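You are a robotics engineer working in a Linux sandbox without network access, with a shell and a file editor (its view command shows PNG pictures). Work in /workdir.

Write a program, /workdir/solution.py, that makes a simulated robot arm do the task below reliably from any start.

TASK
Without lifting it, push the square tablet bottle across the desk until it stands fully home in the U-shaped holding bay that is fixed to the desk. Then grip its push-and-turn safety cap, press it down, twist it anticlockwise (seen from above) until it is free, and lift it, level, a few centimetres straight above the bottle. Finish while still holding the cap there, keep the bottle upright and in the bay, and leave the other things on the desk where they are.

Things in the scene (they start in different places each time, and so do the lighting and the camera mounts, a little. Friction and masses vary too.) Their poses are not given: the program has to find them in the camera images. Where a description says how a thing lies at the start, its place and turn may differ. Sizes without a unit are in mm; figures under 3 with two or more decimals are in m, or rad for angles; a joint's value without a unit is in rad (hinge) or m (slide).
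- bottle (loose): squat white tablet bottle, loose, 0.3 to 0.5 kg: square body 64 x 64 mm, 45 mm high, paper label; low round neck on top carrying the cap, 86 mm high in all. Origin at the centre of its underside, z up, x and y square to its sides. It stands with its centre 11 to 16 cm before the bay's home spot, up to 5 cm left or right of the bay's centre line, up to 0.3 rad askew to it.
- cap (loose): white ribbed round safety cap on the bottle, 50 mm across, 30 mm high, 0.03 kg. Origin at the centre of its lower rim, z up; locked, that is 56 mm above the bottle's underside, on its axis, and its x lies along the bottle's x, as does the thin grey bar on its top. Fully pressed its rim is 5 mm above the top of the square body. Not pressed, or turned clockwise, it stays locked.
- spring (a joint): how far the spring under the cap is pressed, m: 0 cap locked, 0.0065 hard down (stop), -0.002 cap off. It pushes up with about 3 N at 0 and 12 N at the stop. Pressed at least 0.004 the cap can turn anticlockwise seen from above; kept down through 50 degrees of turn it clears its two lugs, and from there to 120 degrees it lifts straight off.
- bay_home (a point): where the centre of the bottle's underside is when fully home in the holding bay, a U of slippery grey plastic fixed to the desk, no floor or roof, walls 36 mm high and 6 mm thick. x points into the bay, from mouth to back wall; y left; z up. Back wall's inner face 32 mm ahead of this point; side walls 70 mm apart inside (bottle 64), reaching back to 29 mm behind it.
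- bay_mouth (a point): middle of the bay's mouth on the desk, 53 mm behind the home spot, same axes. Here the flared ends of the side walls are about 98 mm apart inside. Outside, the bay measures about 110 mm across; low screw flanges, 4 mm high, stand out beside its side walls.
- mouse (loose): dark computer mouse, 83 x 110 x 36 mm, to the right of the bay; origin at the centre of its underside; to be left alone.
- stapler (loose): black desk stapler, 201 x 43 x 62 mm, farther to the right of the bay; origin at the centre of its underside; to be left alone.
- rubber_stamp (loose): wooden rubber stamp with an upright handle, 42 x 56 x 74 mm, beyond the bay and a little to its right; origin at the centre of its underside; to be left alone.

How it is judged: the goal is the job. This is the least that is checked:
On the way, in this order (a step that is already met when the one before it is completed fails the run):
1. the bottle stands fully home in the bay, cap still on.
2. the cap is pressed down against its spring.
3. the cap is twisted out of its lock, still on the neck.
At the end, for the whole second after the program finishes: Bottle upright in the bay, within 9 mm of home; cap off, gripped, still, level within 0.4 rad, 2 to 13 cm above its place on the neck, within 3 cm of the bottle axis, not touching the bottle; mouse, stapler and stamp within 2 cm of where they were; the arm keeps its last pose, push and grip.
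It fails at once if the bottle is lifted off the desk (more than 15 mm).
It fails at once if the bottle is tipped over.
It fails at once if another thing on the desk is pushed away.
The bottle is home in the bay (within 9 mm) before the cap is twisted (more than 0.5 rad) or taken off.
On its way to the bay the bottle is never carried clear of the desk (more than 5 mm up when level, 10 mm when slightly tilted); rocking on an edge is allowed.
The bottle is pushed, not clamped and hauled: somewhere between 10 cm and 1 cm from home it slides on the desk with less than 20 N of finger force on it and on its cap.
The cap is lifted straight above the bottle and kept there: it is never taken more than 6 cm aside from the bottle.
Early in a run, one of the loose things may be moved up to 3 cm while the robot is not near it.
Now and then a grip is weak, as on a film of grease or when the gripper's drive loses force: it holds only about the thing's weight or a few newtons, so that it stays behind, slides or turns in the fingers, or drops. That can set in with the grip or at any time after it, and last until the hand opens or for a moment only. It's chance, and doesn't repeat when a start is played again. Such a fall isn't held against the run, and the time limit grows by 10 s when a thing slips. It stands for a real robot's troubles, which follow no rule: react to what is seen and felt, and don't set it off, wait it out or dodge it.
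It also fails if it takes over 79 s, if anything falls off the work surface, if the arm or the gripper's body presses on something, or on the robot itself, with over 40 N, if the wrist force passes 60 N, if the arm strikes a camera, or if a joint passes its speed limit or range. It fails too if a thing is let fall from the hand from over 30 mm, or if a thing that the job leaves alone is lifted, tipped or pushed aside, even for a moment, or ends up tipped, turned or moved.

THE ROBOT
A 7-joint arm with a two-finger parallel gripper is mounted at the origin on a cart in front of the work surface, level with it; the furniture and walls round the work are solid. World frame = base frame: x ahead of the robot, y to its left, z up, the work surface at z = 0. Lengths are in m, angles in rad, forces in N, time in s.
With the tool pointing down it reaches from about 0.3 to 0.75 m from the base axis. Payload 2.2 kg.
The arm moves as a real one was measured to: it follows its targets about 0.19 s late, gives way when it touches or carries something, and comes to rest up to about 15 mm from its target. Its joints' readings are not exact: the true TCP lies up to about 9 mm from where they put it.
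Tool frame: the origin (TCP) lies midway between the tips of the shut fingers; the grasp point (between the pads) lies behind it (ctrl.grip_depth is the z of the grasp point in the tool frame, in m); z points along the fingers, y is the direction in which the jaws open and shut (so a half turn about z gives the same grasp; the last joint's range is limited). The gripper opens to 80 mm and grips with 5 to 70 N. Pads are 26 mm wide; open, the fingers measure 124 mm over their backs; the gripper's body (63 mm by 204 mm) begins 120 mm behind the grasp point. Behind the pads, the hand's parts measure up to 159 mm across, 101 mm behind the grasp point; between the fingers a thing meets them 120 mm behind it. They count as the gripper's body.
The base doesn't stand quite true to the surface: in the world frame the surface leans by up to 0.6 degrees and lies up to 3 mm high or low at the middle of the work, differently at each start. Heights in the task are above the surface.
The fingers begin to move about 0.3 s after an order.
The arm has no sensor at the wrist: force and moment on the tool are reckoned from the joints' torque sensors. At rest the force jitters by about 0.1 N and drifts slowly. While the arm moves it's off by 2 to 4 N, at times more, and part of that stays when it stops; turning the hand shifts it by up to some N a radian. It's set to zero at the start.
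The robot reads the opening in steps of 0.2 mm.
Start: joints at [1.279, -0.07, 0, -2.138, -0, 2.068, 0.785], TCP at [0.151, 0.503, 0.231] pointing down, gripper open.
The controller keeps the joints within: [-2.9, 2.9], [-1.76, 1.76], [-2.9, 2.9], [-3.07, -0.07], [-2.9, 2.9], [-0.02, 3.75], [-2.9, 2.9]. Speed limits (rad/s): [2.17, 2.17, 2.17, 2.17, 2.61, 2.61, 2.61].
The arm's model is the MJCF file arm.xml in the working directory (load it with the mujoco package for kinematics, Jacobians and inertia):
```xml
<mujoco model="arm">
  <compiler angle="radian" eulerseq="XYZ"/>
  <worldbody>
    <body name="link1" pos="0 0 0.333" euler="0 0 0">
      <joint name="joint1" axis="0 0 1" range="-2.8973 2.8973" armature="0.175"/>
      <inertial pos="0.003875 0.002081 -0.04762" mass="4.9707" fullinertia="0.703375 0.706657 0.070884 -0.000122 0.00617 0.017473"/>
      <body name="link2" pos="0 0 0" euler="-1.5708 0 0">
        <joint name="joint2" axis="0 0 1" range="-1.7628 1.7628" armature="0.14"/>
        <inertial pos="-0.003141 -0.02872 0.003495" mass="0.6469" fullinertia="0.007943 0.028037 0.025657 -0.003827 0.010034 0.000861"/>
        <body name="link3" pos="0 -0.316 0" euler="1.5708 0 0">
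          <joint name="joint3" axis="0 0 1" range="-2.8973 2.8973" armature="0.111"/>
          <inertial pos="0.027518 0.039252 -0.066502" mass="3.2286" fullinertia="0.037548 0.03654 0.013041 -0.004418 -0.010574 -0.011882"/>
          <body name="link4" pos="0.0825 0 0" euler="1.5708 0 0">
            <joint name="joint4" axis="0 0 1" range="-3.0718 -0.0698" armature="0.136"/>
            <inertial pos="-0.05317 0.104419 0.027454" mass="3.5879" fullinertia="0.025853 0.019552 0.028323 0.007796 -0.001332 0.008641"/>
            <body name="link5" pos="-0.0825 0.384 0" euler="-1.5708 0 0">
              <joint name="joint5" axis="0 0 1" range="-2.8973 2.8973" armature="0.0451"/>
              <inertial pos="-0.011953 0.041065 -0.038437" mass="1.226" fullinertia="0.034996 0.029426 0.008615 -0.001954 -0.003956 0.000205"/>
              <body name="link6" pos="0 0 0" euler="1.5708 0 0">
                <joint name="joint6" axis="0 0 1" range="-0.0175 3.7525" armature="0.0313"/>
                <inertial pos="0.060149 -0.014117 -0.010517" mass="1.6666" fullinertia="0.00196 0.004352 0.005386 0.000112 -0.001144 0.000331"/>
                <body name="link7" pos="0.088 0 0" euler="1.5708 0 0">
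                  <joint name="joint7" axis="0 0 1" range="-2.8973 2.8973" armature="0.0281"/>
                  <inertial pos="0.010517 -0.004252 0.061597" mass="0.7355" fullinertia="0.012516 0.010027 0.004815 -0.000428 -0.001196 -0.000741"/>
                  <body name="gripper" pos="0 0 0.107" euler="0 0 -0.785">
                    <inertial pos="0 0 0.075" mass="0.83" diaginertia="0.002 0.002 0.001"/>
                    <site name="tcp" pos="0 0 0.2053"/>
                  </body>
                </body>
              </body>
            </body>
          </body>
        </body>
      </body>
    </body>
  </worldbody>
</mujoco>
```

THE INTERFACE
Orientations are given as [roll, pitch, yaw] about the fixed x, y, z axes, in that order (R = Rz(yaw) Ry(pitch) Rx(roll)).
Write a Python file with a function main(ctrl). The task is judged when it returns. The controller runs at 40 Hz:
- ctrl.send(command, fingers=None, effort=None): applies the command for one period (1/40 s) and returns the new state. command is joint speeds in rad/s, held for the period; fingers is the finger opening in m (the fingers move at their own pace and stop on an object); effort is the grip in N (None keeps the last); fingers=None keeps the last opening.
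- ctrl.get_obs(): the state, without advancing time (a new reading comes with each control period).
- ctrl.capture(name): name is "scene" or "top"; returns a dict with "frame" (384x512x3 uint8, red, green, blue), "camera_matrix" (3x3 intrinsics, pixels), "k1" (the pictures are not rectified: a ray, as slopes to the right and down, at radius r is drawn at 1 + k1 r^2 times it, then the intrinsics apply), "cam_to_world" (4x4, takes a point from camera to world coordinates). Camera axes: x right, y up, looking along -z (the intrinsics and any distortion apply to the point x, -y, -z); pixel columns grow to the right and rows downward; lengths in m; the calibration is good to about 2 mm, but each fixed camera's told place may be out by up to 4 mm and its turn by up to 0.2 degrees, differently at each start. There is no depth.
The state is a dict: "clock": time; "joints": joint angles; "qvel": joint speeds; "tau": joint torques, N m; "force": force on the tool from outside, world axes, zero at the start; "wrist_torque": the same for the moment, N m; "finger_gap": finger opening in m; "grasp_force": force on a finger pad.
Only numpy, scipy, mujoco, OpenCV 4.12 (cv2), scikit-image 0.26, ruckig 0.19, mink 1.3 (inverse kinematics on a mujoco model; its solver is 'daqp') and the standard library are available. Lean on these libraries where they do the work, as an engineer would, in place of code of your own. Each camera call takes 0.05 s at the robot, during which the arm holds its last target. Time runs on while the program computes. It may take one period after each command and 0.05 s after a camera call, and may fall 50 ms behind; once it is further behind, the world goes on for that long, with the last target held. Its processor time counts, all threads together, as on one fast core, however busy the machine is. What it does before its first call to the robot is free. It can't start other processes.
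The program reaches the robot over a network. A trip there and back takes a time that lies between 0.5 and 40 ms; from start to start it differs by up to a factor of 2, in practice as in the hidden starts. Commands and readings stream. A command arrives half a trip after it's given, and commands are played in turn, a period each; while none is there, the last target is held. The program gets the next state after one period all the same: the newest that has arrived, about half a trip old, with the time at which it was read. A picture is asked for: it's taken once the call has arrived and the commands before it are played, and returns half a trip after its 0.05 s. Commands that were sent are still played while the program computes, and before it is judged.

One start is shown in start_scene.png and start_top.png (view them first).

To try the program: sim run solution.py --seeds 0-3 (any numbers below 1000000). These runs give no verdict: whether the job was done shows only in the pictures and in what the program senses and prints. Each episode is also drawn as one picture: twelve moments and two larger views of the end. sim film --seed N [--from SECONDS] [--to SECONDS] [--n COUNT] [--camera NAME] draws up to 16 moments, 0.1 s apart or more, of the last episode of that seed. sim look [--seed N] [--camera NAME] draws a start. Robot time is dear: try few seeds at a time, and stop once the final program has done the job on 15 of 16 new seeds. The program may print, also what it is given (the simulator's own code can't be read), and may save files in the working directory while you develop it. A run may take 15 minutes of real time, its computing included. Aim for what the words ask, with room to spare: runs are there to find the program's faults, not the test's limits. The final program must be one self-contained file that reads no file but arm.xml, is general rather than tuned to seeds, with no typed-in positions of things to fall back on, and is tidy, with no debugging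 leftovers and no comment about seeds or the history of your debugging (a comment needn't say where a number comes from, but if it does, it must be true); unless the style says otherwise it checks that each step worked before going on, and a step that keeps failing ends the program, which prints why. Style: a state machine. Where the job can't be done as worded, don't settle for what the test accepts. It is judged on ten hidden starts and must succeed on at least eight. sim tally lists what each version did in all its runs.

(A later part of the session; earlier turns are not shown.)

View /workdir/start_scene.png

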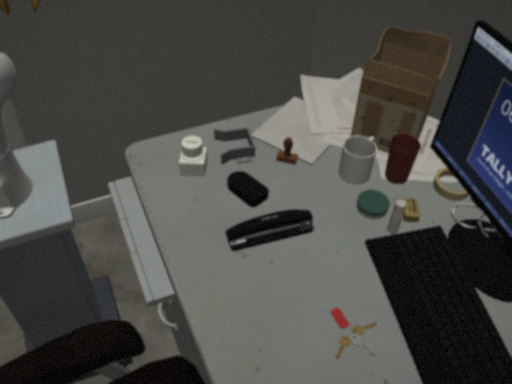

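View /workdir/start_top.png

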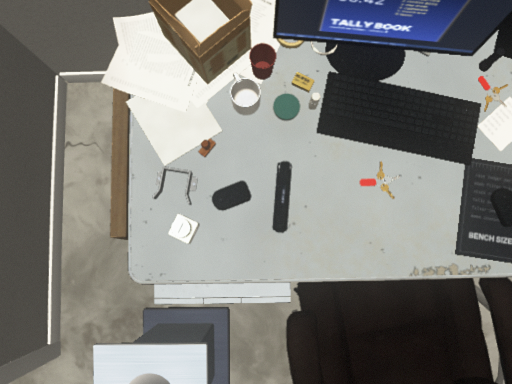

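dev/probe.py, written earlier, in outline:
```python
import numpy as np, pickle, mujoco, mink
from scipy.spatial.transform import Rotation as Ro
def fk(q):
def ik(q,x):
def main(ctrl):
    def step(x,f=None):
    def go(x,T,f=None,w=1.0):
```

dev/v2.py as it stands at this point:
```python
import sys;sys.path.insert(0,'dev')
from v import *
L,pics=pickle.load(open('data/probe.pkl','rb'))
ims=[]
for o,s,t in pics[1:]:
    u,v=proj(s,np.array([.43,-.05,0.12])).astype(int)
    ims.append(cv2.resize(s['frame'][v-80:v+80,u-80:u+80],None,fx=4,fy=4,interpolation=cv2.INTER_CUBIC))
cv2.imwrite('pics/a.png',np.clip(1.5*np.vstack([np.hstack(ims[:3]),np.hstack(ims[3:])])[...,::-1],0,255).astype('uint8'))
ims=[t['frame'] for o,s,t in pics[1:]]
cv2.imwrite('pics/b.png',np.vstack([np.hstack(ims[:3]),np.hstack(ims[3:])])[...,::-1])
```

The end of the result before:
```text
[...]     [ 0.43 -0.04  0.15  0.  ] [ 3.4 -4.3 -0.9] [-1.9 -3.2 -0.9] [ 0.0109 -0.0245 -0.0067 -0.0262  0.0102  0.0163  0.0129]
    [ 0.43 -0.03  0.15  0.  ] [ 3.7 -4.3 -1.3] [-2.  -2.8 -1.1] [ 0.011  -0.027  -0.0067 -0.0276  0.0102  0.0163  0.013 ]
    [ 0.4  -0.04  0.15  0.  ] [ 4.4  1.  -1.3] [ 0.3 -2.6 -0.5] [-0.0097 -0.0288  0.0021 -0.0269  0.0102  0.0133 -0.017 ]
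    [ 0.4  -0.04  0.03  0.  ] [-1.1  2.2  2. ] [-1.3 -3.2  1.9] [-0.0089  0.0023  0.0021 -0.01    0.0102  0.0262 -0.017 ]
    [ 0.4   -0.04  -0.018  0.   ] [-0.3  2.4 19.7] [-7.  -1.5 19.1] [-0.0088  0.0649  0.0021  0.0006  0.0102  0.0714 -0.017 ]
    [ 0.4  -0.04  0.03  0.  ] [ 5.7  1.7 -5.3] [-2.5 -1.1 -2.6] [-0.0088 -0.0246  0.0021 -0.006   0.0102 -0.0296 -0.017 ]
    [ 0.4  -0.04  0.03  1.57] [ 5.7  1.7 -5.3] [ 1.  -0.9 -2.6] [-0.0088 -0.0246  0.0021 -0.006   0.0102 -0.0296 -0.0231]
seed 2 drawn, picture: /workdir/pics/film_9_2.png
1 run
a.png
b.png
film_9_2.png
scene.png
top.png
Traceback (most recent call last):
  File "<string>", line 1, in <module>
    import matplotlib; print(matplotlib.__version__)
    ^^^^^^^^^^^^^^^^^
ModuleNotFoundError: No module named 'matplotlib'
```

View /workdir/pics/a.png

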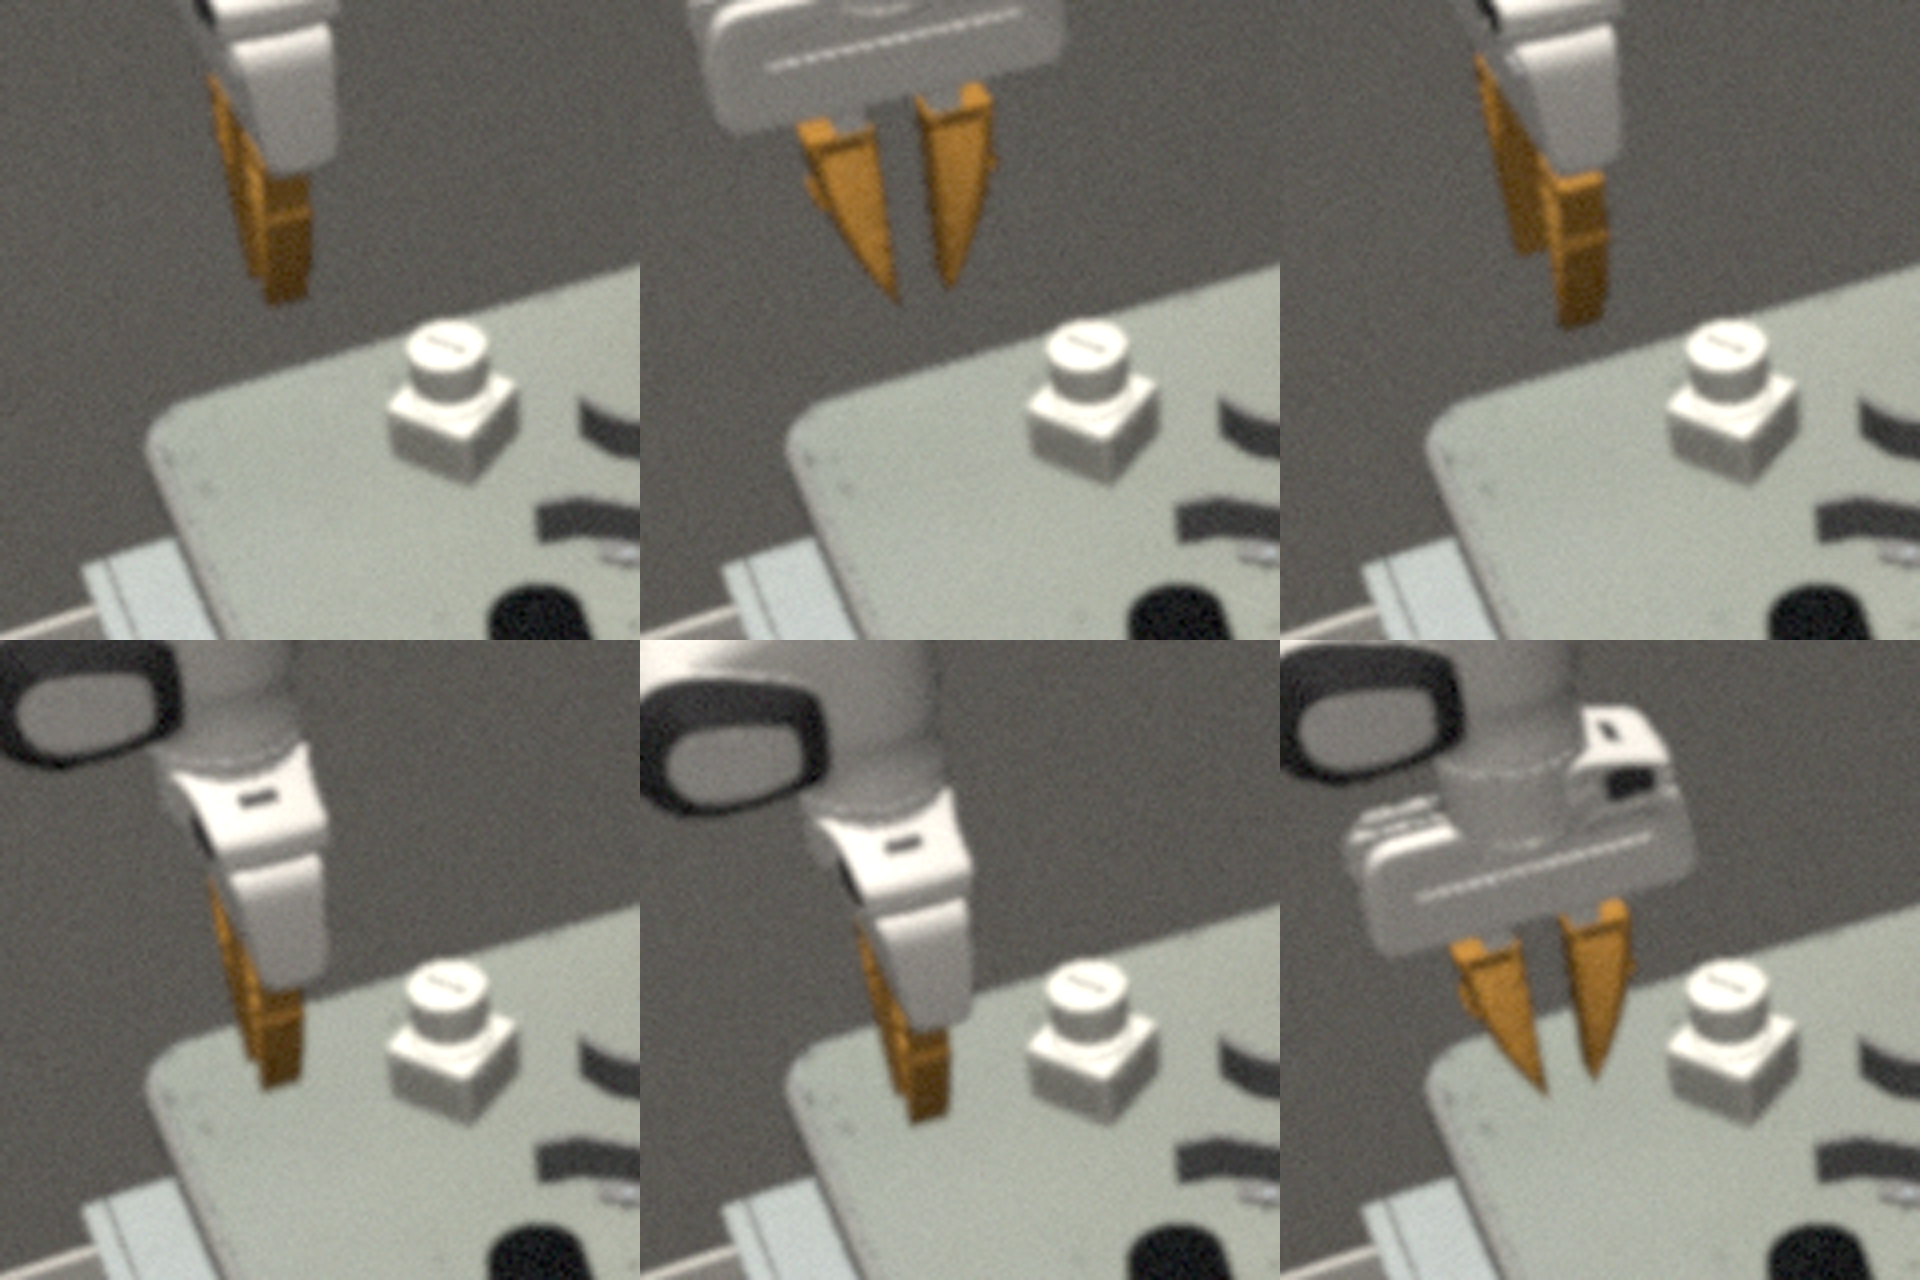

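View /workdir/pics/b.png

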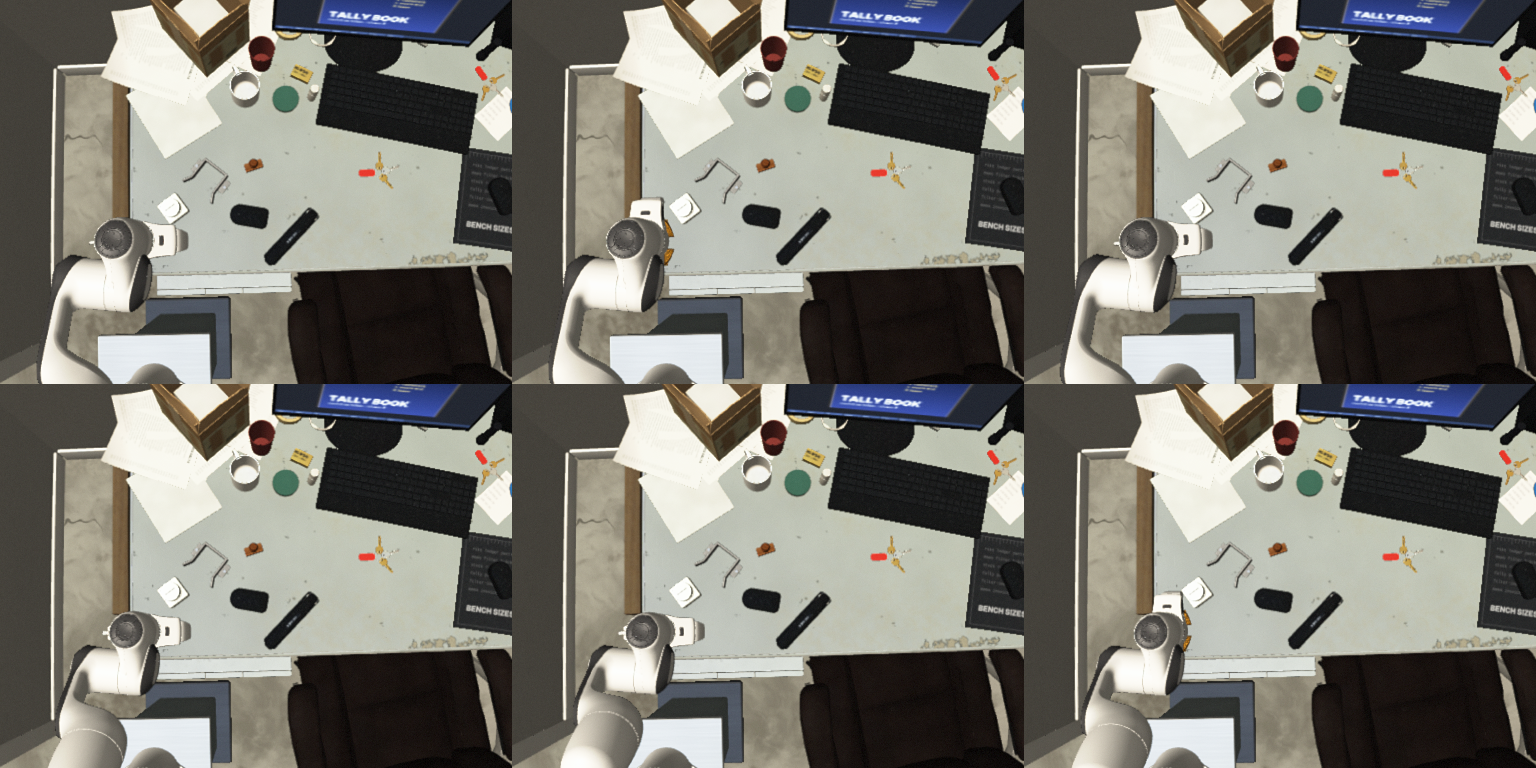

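```bash
cd /workdir; cat > dev/id.py <<'E'
import sys;sys.path.insert(0,'dev')
from probe import *
import cv2
np.set_printoptions(precision=3,suppress=True,linewidth=170)
L,pics=pickle.load(open('data/probe.pkl','rb'))
A={k:np.array([l[k] for l in L]) for k in L[0]}
def plot(ys,name,t=None,W=1800,H=200):
    im=np.full((H*len(ys),W,3),255,np.uint8)
    for i,(lab,y) in enumerate(ys):
        y=np.array(y);y=y.reshape(len(y),-1);lo,hi=y.min(),y.max()+1e-9
        for j in range(y.shape[1]):
            cv2.polylines(im,[np.c_[np.linspace(0,W-1,len(y)),(i+1)*H-5-(y[:,j]-lo)/(hi-lo)*(H-10)].astype(np.int32)],False,[(0,0,255),(0,150,0),(255,0,0),(0,0,0)][j%4])
        z=int((i+1)*H-5+lo/(hi-lo)*(H-10))
        if lo<0<hi:cv2.line(im,(0,z),(W,z),(200,200,200))
        cv2.line(im,(0,i*H),(W,i*H),(0,0,0));cv2.putText(im,f'{lab} {lo:.4f} {hi:.4f}',(5,i*H+15),0,.5,(0,0,0))
    cv2.imwrite(name,im)
if __name__=='__main__':
    Kq=np.diag([40,30,50,25,35,25,10.]);Dq=np.diag([4,6,5,5,3,2,1.])
    T=[]
    for l in L:
        fk(l['joints']);J=np.zeros((6,7));mujoco.mj_jac(m,d,J[:3],J[3:],d.xpos[-1],m.nbody-1);Jt=np.zeros((6,7));mujoco.mj_jacSite(m,d,Jt[:3],Jt[3:],0)
        K=Kq+J.T@np.diag([400,400,400,15,15,15])@J;D=Dq+J.T@np.diag([37,37,37,2,2,2])@J
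        T.append(K@(l['qt']-l['joints'])-D@l['qvel']+Jt[:3].T@l['force'])
    T=np.array(T)
    plot([(f'j{j+1}',np.c_[np.clip(T[:,j],-4,4),np.clip(A['qvel'][:,j]*10,-1,1),np.clip((A['qt']-A['joints'])[:,j]*30,-3,3)]) for j in range(7)]+[('F',A['force']),('M',A['wrist_torque'])],'pics/a.png',H=150)
    print(np.diff(A['clock'])[:30])
    for i in range(0,160,6):print(A['clock'][i],(A['qt']-A['joints'])[i],A['qvel'][i])
E
python dev/id.py
```

View /workdir/pics/a.png

```text
[0.025 0.025 0.025 0.025 0.025 0.025 0.025 0.025 0.025 0.025 0.025 0.025 0.025 0.025 0.025 0.025 0.025 0.025 0.025 0.025 0.025 0.025 0.025 0.025 0.025 0.025 0.025 0.025
 0.025 0.025]
0.1667 [-0.     0.002  0.     0.002 -0.    -0.002 -0.   ] [ 0.001  0.001  0.     0.    -0.    -0.     0.   ]
0.3167 [-0.001 -0.001 -0.    -0.001 -0.    -0.002  0.001] [ 0.     0.    -0.     0.    -0.001 -0.001 -0.001]
0.4667 [-0.007 -0.012 -0.001 -0.016 -0.     0.002  0.005] [ 0.    -0.001 -0.009  0.001  0.001 -0.    -0.   ]
0.6167 [-0.019 -0.037 -0.002 -0.048 -0.001  0.01   0.014] [-0.031 -0.001 -0.021 -0.013 -0.001 -0.     0.   ]
0.7667 [-0.034 -0.075 -0.002 -0.092 -0.002  0.022  0.028] [-0.096 -0.066 -0.03  -0.127 -0.001 -0.001  0.029]
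0.9167 [-0.053 -0.112 -0.002 -0.132 -0.004  0.036  0.038] [-0.174 -0.202 -0.039 -0.278 -0.    -0.001  0.08 ]
1.0667 [-0.076 -0.14  -0.002 -0.164 -0.007  0.05   0.043] [-0.267 -0.335 -0.05  -0.416 -0.001  0.024  0.104]
1.2167 [-0.103 -0.159 -0.002 -0.182 -0.012  0.054  0.042] [-0.383 -0.43  -0.06  -0.527 -0.     0.075  0.1  ]
1.3667 [-0.133 -0.166 -0.002 -0.183 -0.019  0.052  0.034] [-0.517 -0.486 -0.073 -0.58  -0.006  0.077  0.064]
1.5167 [-0.166 -0.158 -0.001 -0.17  -0.023  0.049  0.02 ] [-0.663 -0.494 -0.083 -0.573 -0.047  0.068  0.009]
1.6667 [-0.196 -0.13   0.002 -0.142 -0.023  0.05  -0.004] [-0.806 -0.445 -0.083 -0.512 -0.074  0.073  0.001]
1.8167 [-0.218 -0.084  0.007 -0.103 -0.017  0.055 -0.037] [-0.921 -0.329 -0.064 -0.4   -0.073  0.102 -0.066]
1.9667 [-0.224 -0.028  0.013 -0.059 -0.009  0.061 -0.055] [-1.004 -0.15  -0.033 -0.254 -0.034  0.152 -0.206]
2.1167 [-0.212  0.024  0.02  -0.018 -0.002  0.063 -0.055] [-1.     0.01  -0.001 -0.109 -0.001  0.186 -0.249]
2.2667 [-0.189  0.071  0.03   0.018  0.007  0.062 -0.046] [-0.899  0.128  0.    -0.002 -0.002  0.217 -0.224]
2.4167 [-0.159  0.098  0.04   0.05   0.015  0.048 -0.034] [-0.768  0.252  0.038  0.064 -0.     0.217 -0.158]
2.5667 [-0.125  0.099  0.041  0.061  0.022  0.035 -0.026] [-0.615  0.331  0.088  0.185 -0.001  0.144 -0.08 ]
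2.7167 [-0.093  0.081  0.037  0.054  0.027  0.027 -0.022] [-0.451  0.324  0.09   0.217  0.     0.089 -0.029]
2.8667 [-0.064  0.056  0.033  0.037  0.03   0.021 -0.022] [-0.304  0.258  0.078  0.181  0.014  0.05  -0.01 ]
3.0167 [-0.041  0.031  0.028  0.02   0.029  0.018 -0.022] [-0.179  0.164  0.064  0.119  0.022  0.02  -0.002]
3.1667 [-0.027  0.014  0.023  0.008  0.028  0.016 -0.023] [-0.082  0.075  0.05   0.056  0.017  0.001  0.   ]
3.3167 [-0.02   0.008  0.018  0.003  0.026  0.016 -0.023] [-0.026  0.016  0.031  0.013  0.011 -0.    -0.   ]
3.4667 [-0.019  0.007  0.015  0.002  0.025  0.016 -0.023] [-0.007 -0.001  0.012  0.     0.004 -0.001  0.001]
3.6167 [-0.018  0.007  0.015  0.002  0.025  0.016 -0.023] [-0.003 -0.001  0.003  0.     0.001 -0.    -0.001]
3.7667 [-0.018  0.007  0.014  0.002  0.025  0.016 -0.023] [-0.001 -0.     0.001 -0.     0.     0.     0.   ]
3.9167 [-0.018  0.007  0.014  0.002  0.025  0.016 -0.023] [-0.001  0.001 -0.001 -0.001  0.     0.    -0.001]
4.0667 [-0.018  0.007  0.014  0.002  0.025  0.016 -0.023] [-0.  0. -0.  0. -0. -0.  0.]
```

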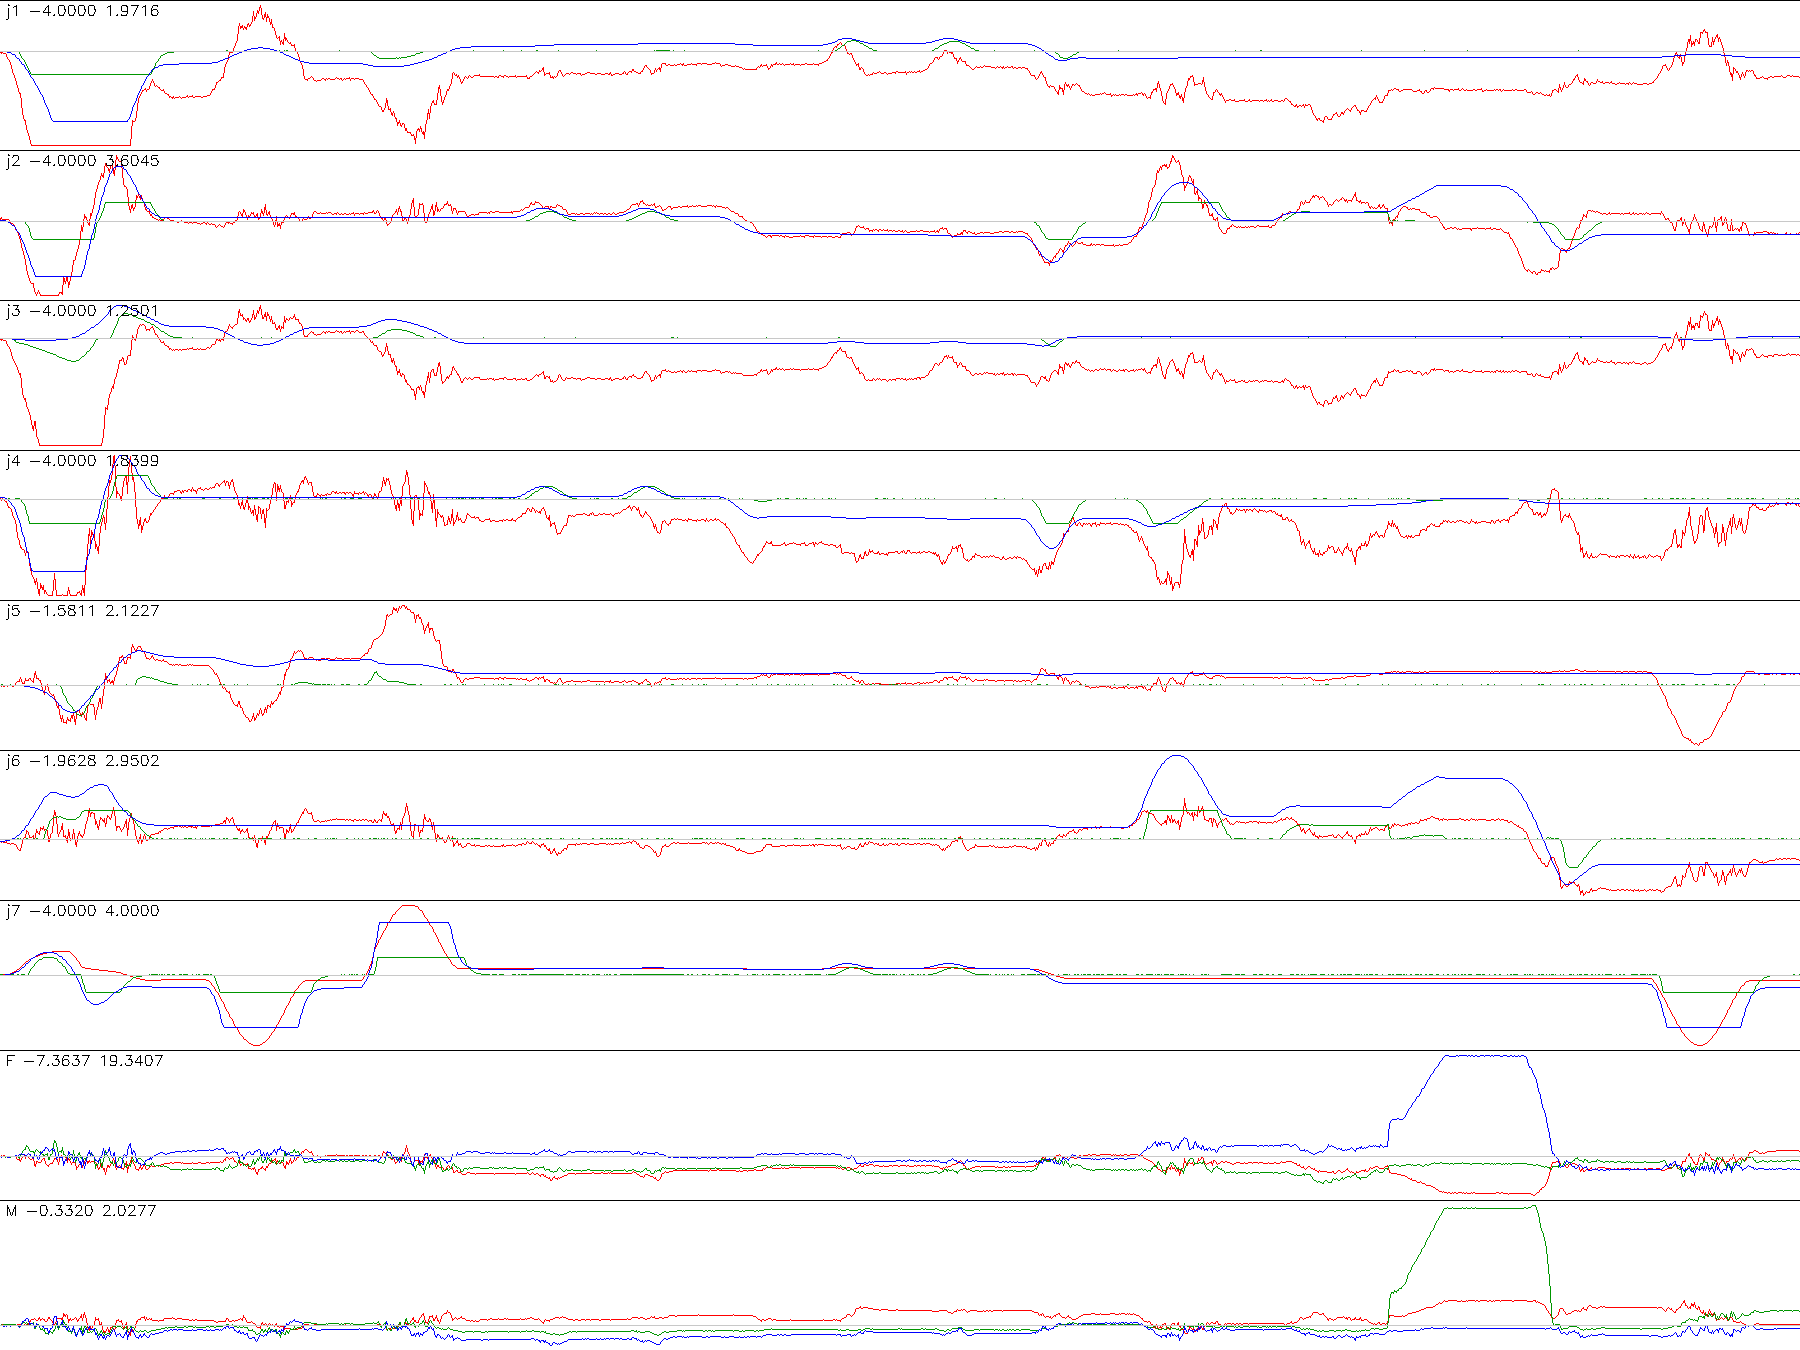

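```bash
cd /workdir; cat > dev/id2.py <<'E'
import sys;sys.path.insert(0,'dev')
from id import *
from scipy.optimize import least_squares
from scipy.ndimage import gaussian_filter1d as g
q,v,qt=A['joints'],A['qvel'],A['qt'];a=np.gradient(g(v,1,axis=0),.025,axis=0)
m.opt.gravity[:]=0
TI=[];Js=[]
for i in range(len(q)):
    d.qpos[:]=q[i];d.qvel[:]=v[i];d.qacc[:]=a[i];mujoco.mj_inverse(m,d);TI.append(d.qfrc_inverse.copy())
    J=np.zeros((6,7));mujoco.mj_jac(m,d,J[:3],J[3:],d.xpos[-1],m.nbody-1);Js.append(J)
TI=np.array(TI);Js=np.array(Js);t=np.arange(len(q))*.025
mask=(np.abs(v)>.015)&(np.abs(A['force'][:,2:])<5)
def res(p):
    K,D,F,b=p[:28].reshape(4,7);kx,kr,dx,dr,dl=p[28:]
    e=np.stack([np.interp(t-dl,t,qt[:,j]) for j in range(7)],1)-q
    w=np.einsum('nij,nj->ni',Js,e)*np.repeat([kx,kr],3)-np.einsum('nij,nj->ni',Js,v)*np.repeat([dx,dr],3)
    T=K*e-D*v+np.einsum('nij,ni->nj',Js,w)-F*np.sign(v)+b-TI
    return np.r_[(T/K*30)[mask],(K-[40,30,50,25,35,25,10])*.02]
r=least_squares(res,np.r_[40,30,50,25,35,25,10,4,6,5,5,3,2,1,[.5]*7,[0]*7,100,5,10,1,.05])
print(r.x[:28].reshape(4,7),r.x[28:],np.std(r.fun))
np.save('data/model.npy',r.x)
E
python dev/id2.py
```

```text
[[50.463 47.262 82.745 36.741 34.427 25.372 15.042]
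 [ 7.576 10.492  8.527  7.765  3.694  1.531  1.763]
 [ 0.768  1.192  0.772  0.94   0.921  0.845  0.475]
 [ 0.104  0.723 -0.258  0.412 -0.032  0.056  0.   ]] [394.778  18.66   26.396   2.401   0.097] 0.0603184862200556
```

```bash
cd /workdir; cat > dev/fake.py <<'E'
import numpy as np, mujoco
from collections import deque
class Fake:
    def __init__(s,delay=.097,fs=1):
        s.m=mujoco.MjModel.from_xml_path('arm.xml');s.m.opt.gravity[:]=0;s.m.opt.timestep=.0025;s.d=mujoco.MjData(s.m)
        p=np.load('data/model.npy');s.K,s.D,F,s.b=p[:28].reshape(4,7);s.kx=np.repeat(p[28:30],3);s.dx=np.repeat(p[30:32],3)
        s.m.dof_frictionloss[:]=F*fs;s.m.dof_damping[:]=s.D;s.m.opt.noslip_iterations=5
        s.qt=np.array([1.279,-.07,0,-2.138,0,2.068,.785]);s.d.qpos[:]=s.qt;s.buf=deque([s.qt.copy()]*int((delay+.0125)/.0025));mujoco.mj_forward(s.m,s.d)
    def get_obs(s):return dict(clock=s.d.time,joints=s.d.qpos.copy(),qvel=s.d.qvel.copy(),force=np.zeros(3),wrist_torque=np.zeros(3),finger_gap=.08,grasp_force=0)
    def send(s,c,fingers=None,effort=None):
        for i in range(10):
            s.qt=s.qt+c*.0025;s.buf.append(s.qt);e=s.buf.popleft()-s.d.qpos
            J=np.zeros((6,7));mujoco.mj_jac(s.m,s.d,J[:3],J[3:],s.d.xpos[-1],s.m.nbody-1)
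            s.d.qfrc_applied[:]=s.K*e+J.T@(s.kx*(J@e)-s.dx*(J@s.d.qvel))+s.b
            mujoco.mj_step(s.m,s.d)
        return s.get_obs()
E
cat > dev/tune.py <<'E'
import sys;sys.path.insert(0,'dev')
from id import *
from fake import Fake
def run(kp,ki,ff,delay,nd=8,db=0.0003,show=False):
    c=Fake(delay);o=c.get_obs();q=o['joints'].copy();qt=q.copy();x=np.r_[fk(q)[0],1.279];I=np.zeros(7);H=[q]*20;E=[];R=[];fr=np.zeros(7)
    band=np.array([.009,.012,.007,.013,.018,.02,.014]);X=[x]*20
    for x1,T in (([.42,-.05,.15,1.2],2.5),([.42,-.05,.02,1.2],1.5),([.41,-.09,.02,1.2],1.5),([.41,-.07,.12,1.2],1.2),([.38,-.07,.12,-.3],1.5),([.38,-.07,.02,-.3],1.3),([.52,-.11,.02,-.3],3),([.52,-.11,.12,-.3],1.3),([.55,-.12,.12,-.3],1),([.55,-.12,.06,-.3],1.2),([.55,-.12,.06,1.2],2),([.55,-.12,.1,1.2],1.5)):
        x0=x;n=int(T*40)
        for i in range(1,n+25):
            s=min(1,i/n);x=x0+(np.array(x1)-x0)*(s**3*(10-15*s+6*s*s));qn=ik(q,x);v=(qn-q)*40;q=qn;H.append(q);X.append(x)
            e=H[-1-nd]-o['joints']
            I+=ki*np.clip(e,-.01,.01)*(np.abs(e)>db)/40
            fr=np.where(np.abs(v)>.003,fr+.4*(np.sign(v)-fr),fr)
            t=q+kp*e+I+ff*band*fr
            o=c.send((t-qt)*40);qt=t
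            E.append((fk(o['joints'])[0]-X[-1-nd][:3])*1e3)
        R.append(np.linalg.norm(E[-1]))
    E=np.array(E)
    print(kp,ki,ff,delay,nd,'rms',np.sqrt((E[130:]**2).mean(0)),'max',np.abs(E[130:]).max(0),'end',np.round(R,1))
    return E
o=[]
for a in [(0,0,0),(0,0,1),(.5,2,1),(1,2,1),(1,4,0),(1,4,.8),(1.5,4,.8),(2,4,.8)]:
    for dl in (.07,.11):o.append((str(a)+str(dl),np.clip(run(*a,dl),-6,6)))
plot(o[4:],'pics/a.png',H=110)
E
python dev/tune.py
```

```text
0 0 0 0.07 8 rms [4.104 2.574 3.247] max [10.203  7.428  9.616] end [ 5.5  3.3  1.5  9.5 10.7  4.3  2.2  7.4  2.6  2.   1.7  8.1]
0 0 0 0.11 8 rms [4.329 2.69  4.773] max [11.702  8.494 15.774] end [ 5.4  3.3  1.5  9.5 10.7  4.3  2.2  7.4  2.7  2.   1.7  8.1]
0 0 1 0.07 8 rms [5.721 3.778 5.251] max [11.965  7.968  8.727] end [ 6.4 10.9  3.  10.9  5.8 10.8  6.5 12.6  7.8 12.5  9.9 10.1]
0 0 1 0.11 8 rms [5.885 3.635 5.037] max [11.972  7.971 12.306] end [ 6.4 10.9  3.  10.9  5.8 10.8  6.5 12.6  7.8 12.5  9.9 10.1]
0.5 2 1 0.07 8 rms [3.476 1.662 3.614] max [11.442  8.013 16.221] end [2.6 3.1 1.8 3.9 3.1 2.1 1.8 2.4 3.2 1.6 0.8 2.1]
0.5 2 1 0.11 8 rms [4.428 1.887 4.541] max [15.267  8.242 19.043] end [4.6 3.7 2.2 5.5 4.9 4.2 2.9 5.9 4.6 4.9 1.3 5.8]
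1 2 1 0.07 8 rms [3.089 1.549 3.351] max [10.985  7.172 14.25 ] end [1.6 3.6 2.3 3.8 3.  2.5 1.5 2.5 2.3 1.7 0.8 3.5]
1 2 1 0.11 8 rms [3.684 1.979 4.061] max [11.647  7.927 17.792] end [3.3 4.1 2.7 6.1 4.6 3.6 2.  3.4 2.3 3.3 1.2 4.6]
1 4 0 0.07 8 rms [1.446 0.844 1.914] max [4.805 3.266 5.945] end [2.1 2.1 0.3 2.1 2.7 1.6 1.1 1.9 1.6 2.1 2.8 1.1]
1 4 0 0.11 8 rms [2.113 1.143 2.87 ] max [7.417 4.678 9.125] end [2.  4.9 0.2 4.3 4.2 5.1 2.6 2.  3.1 1.5 2.3 2.4]
1 4 0.8 0.07 8 rms [2.49  1.527 2.64 ] max [10.26   5.993  8.376] end [0.8 2.2 1.1 2.6 0.9 2.8 1.1 1.9 2.7 0.4 2.7 1.5]
1 4 0.8 0.11 8 rms [3.345 1.886 4.017] max [11.231  8.123 15.837] end [4.9 4.8 2.3 4.4 2.4 3.3 2.9 5.6 2.8 1.6 3.7 3. ]
1.5 4 0.8 0.07 8 rms [677.554 494.034 228.17 ] max [1560.975 1133.075 1072.073] end [   4.3   37.5  143.   115.   971.3  822.9 1262.   593.  1136.7 1424.9  746.1 1039. ]
1.5 4 0.8 0.11 8 rms [721.166 502.325 387.623] max [1551.862 1125.065 1301.588] end [  35.6  176.8 1096.7  193.5 1430.8 1183.2 1130.3  909.3 1569.9 1346.8  871.5  867.2]
2 4 0.8 0.07 8 rms [736.939 494.111 420.085] max [1569.792 1121.957 1214.594] end [ 161.2 1533.  1172.2 1296.2  741.  1055.   286.4  978.1  941.3  502.3 1514.1 1414.5]
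2 4 0.8 0.11 8 rms [695.771 476.805 500.279] max [1571.446 1097.055 1226.75 ] end [ 172.5  530.9  532.4  894.5  485.9  795.2  839.3  696.2  991.2 1200.8  282.1 1117.9]
```

```bash
cd /workdir; sed -i '/^o=\[\]/,$d' dev/tune.py; cat >> dev/tune.py <<'E'
o=[]
for a in [(.5,2,0),(.5,3,0),(.5,3,.4),(.7,3,.4),(.7,4,.3),(.3,2,.4),(.3,3,.4),(.5,4,0)]:
    for dl in (.08,.11):o.append((str(a)+str(dl),np.clip(run(*a,dl,nd=9),-6,6)))
plot(o,'pics/a.png',H=90)
E
python dev/tune.py
```

View /workdir/pics/a.png

```text
0.5 2 0 0.08 9 rms [2.135 1.057 1.671] max [5.615 3.137 5.602] end [1.8 2.5 0.6 1.5 0.9 2.9 1.8 1.1 1.5 3.5 1.6 1.1]
0.5 2 0 0.11 9 rms [2.305 1.151 2.483] max [5.962 3.534 8.324] end [2.1 4.8 1.2 3.8 1.7 3.  2.5 1.5 1.2 3.5 1.8 1.1]
0.5 3 0 0.08 9 rms [1.883 0.933 1.728] max [6.694 2.815 5.563] end [1.4 2.8 0.3 3.  1.1 1.9 1.1 1.1 1.8 1.6 1.9 1.7]
0.5 3 0 0.11 9 rms [2.341 1.035 2.63 ] max [7.825 3.567 7.703] end [1.6 4.  0.4 5.3 0.4 3.4 1.7 2.6 3.5 3.  1.9 1.1]
0.5 3 0.4 0.08 9 rms [1.811 0.939 1.854] max [5.625 3.575 6.523] end [1.1 2.4 0.6 2.9 2.2 1.3 1.2 1.4 2.7 0.4 0.8 0.5]
0.5 3 0.4 0.11 9 rms [2.161 1.006 2.535] max [6.688 3.34  6.257] end [1.  3.6 0.5 4.6 1.8 3.4 1.7 3.3 4.3 1.8 1.1 1.5]
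0.7 3 0.4 0.08 9 rms [1.653 0.897 1.743] max [5.432 3.45  6.534] end [0.7 2.4 0.7 2.  2.2 1.2 1.  0.7 2.1 0.3 1.2 0.5]
0.7 3 0.4 0.11 9 rms [1.984 0.983 2.381] max [6.479 3.522 5.953] end [0.7 3.7 0.5 4.2 2.  3.1 1.5 2.2 4.1 1.8 2.  0.8]
0.7 4 0.3 0.08 9 rms [1.633 0.881 1.827] max [5.931 3.191 6.756] end [0.4 2.3 0.5 2.  2.9 2.1 0.9 0.5 2.5 1.  0.5 0.9]
0.7 4 0.3 0.11 9 rms [1.931 1.054 2.522] max [5.445 3.799 7.436] end [1.  3.7 0.3 4.4 2.  3.7 1.7 2.4 4.5 1.4 2.1 1. ]
0.3 2 0.4 0.08 9 rms [2.069 1.082 1.96 ] max [5.793 3.656 6.291] end [1.4 2.7 0.8 2.7 1.2 1.4 1.8 1.5 2.  1.6 0.9 1.7]
0.3 2 0.4 0.11 9 rms [2.474 1.133 2.687] max [6.825 4.275 6.506] end [1.4 4.2 1.5 5.  1.4 2.3 2.5 3.6 3.2 4.1 1.9 2.2]
0.3 3 0.4 0.08 9 rms [1.891 0.929 2.078] max [6.412 2.902 6.457] end [1.4 2.1 0.2 3.3 1.8 1.7 1.2 2.2 2.9 1.4 0.8 0.5]
0.3 3 0.4 0.11 9 rms [2.425 1.001 2.805] max [7.403 3.22  7.012] end [2.1 4.1 0.6 5.4 1.8 4.  1.8 4.7 4.  2.3 1.9 1.8]
0.5 4 0 0.08 9 rms [1.955 0.876 1.826] max [7.31  2.888 5.968] end [1.  2.6 0.3 3.3 2.6 2.  0.8 1.2 2.8 1.  2.1 0.4]
0.5 4 0 0.11 9 rms [2.248 1.064 2.603] max [8.034 3.768 8.021] end [1.4 3.9 0.7 6.  1.7 3.8 1.4 2.8 4.7 1.3 1.8 2.2]
```

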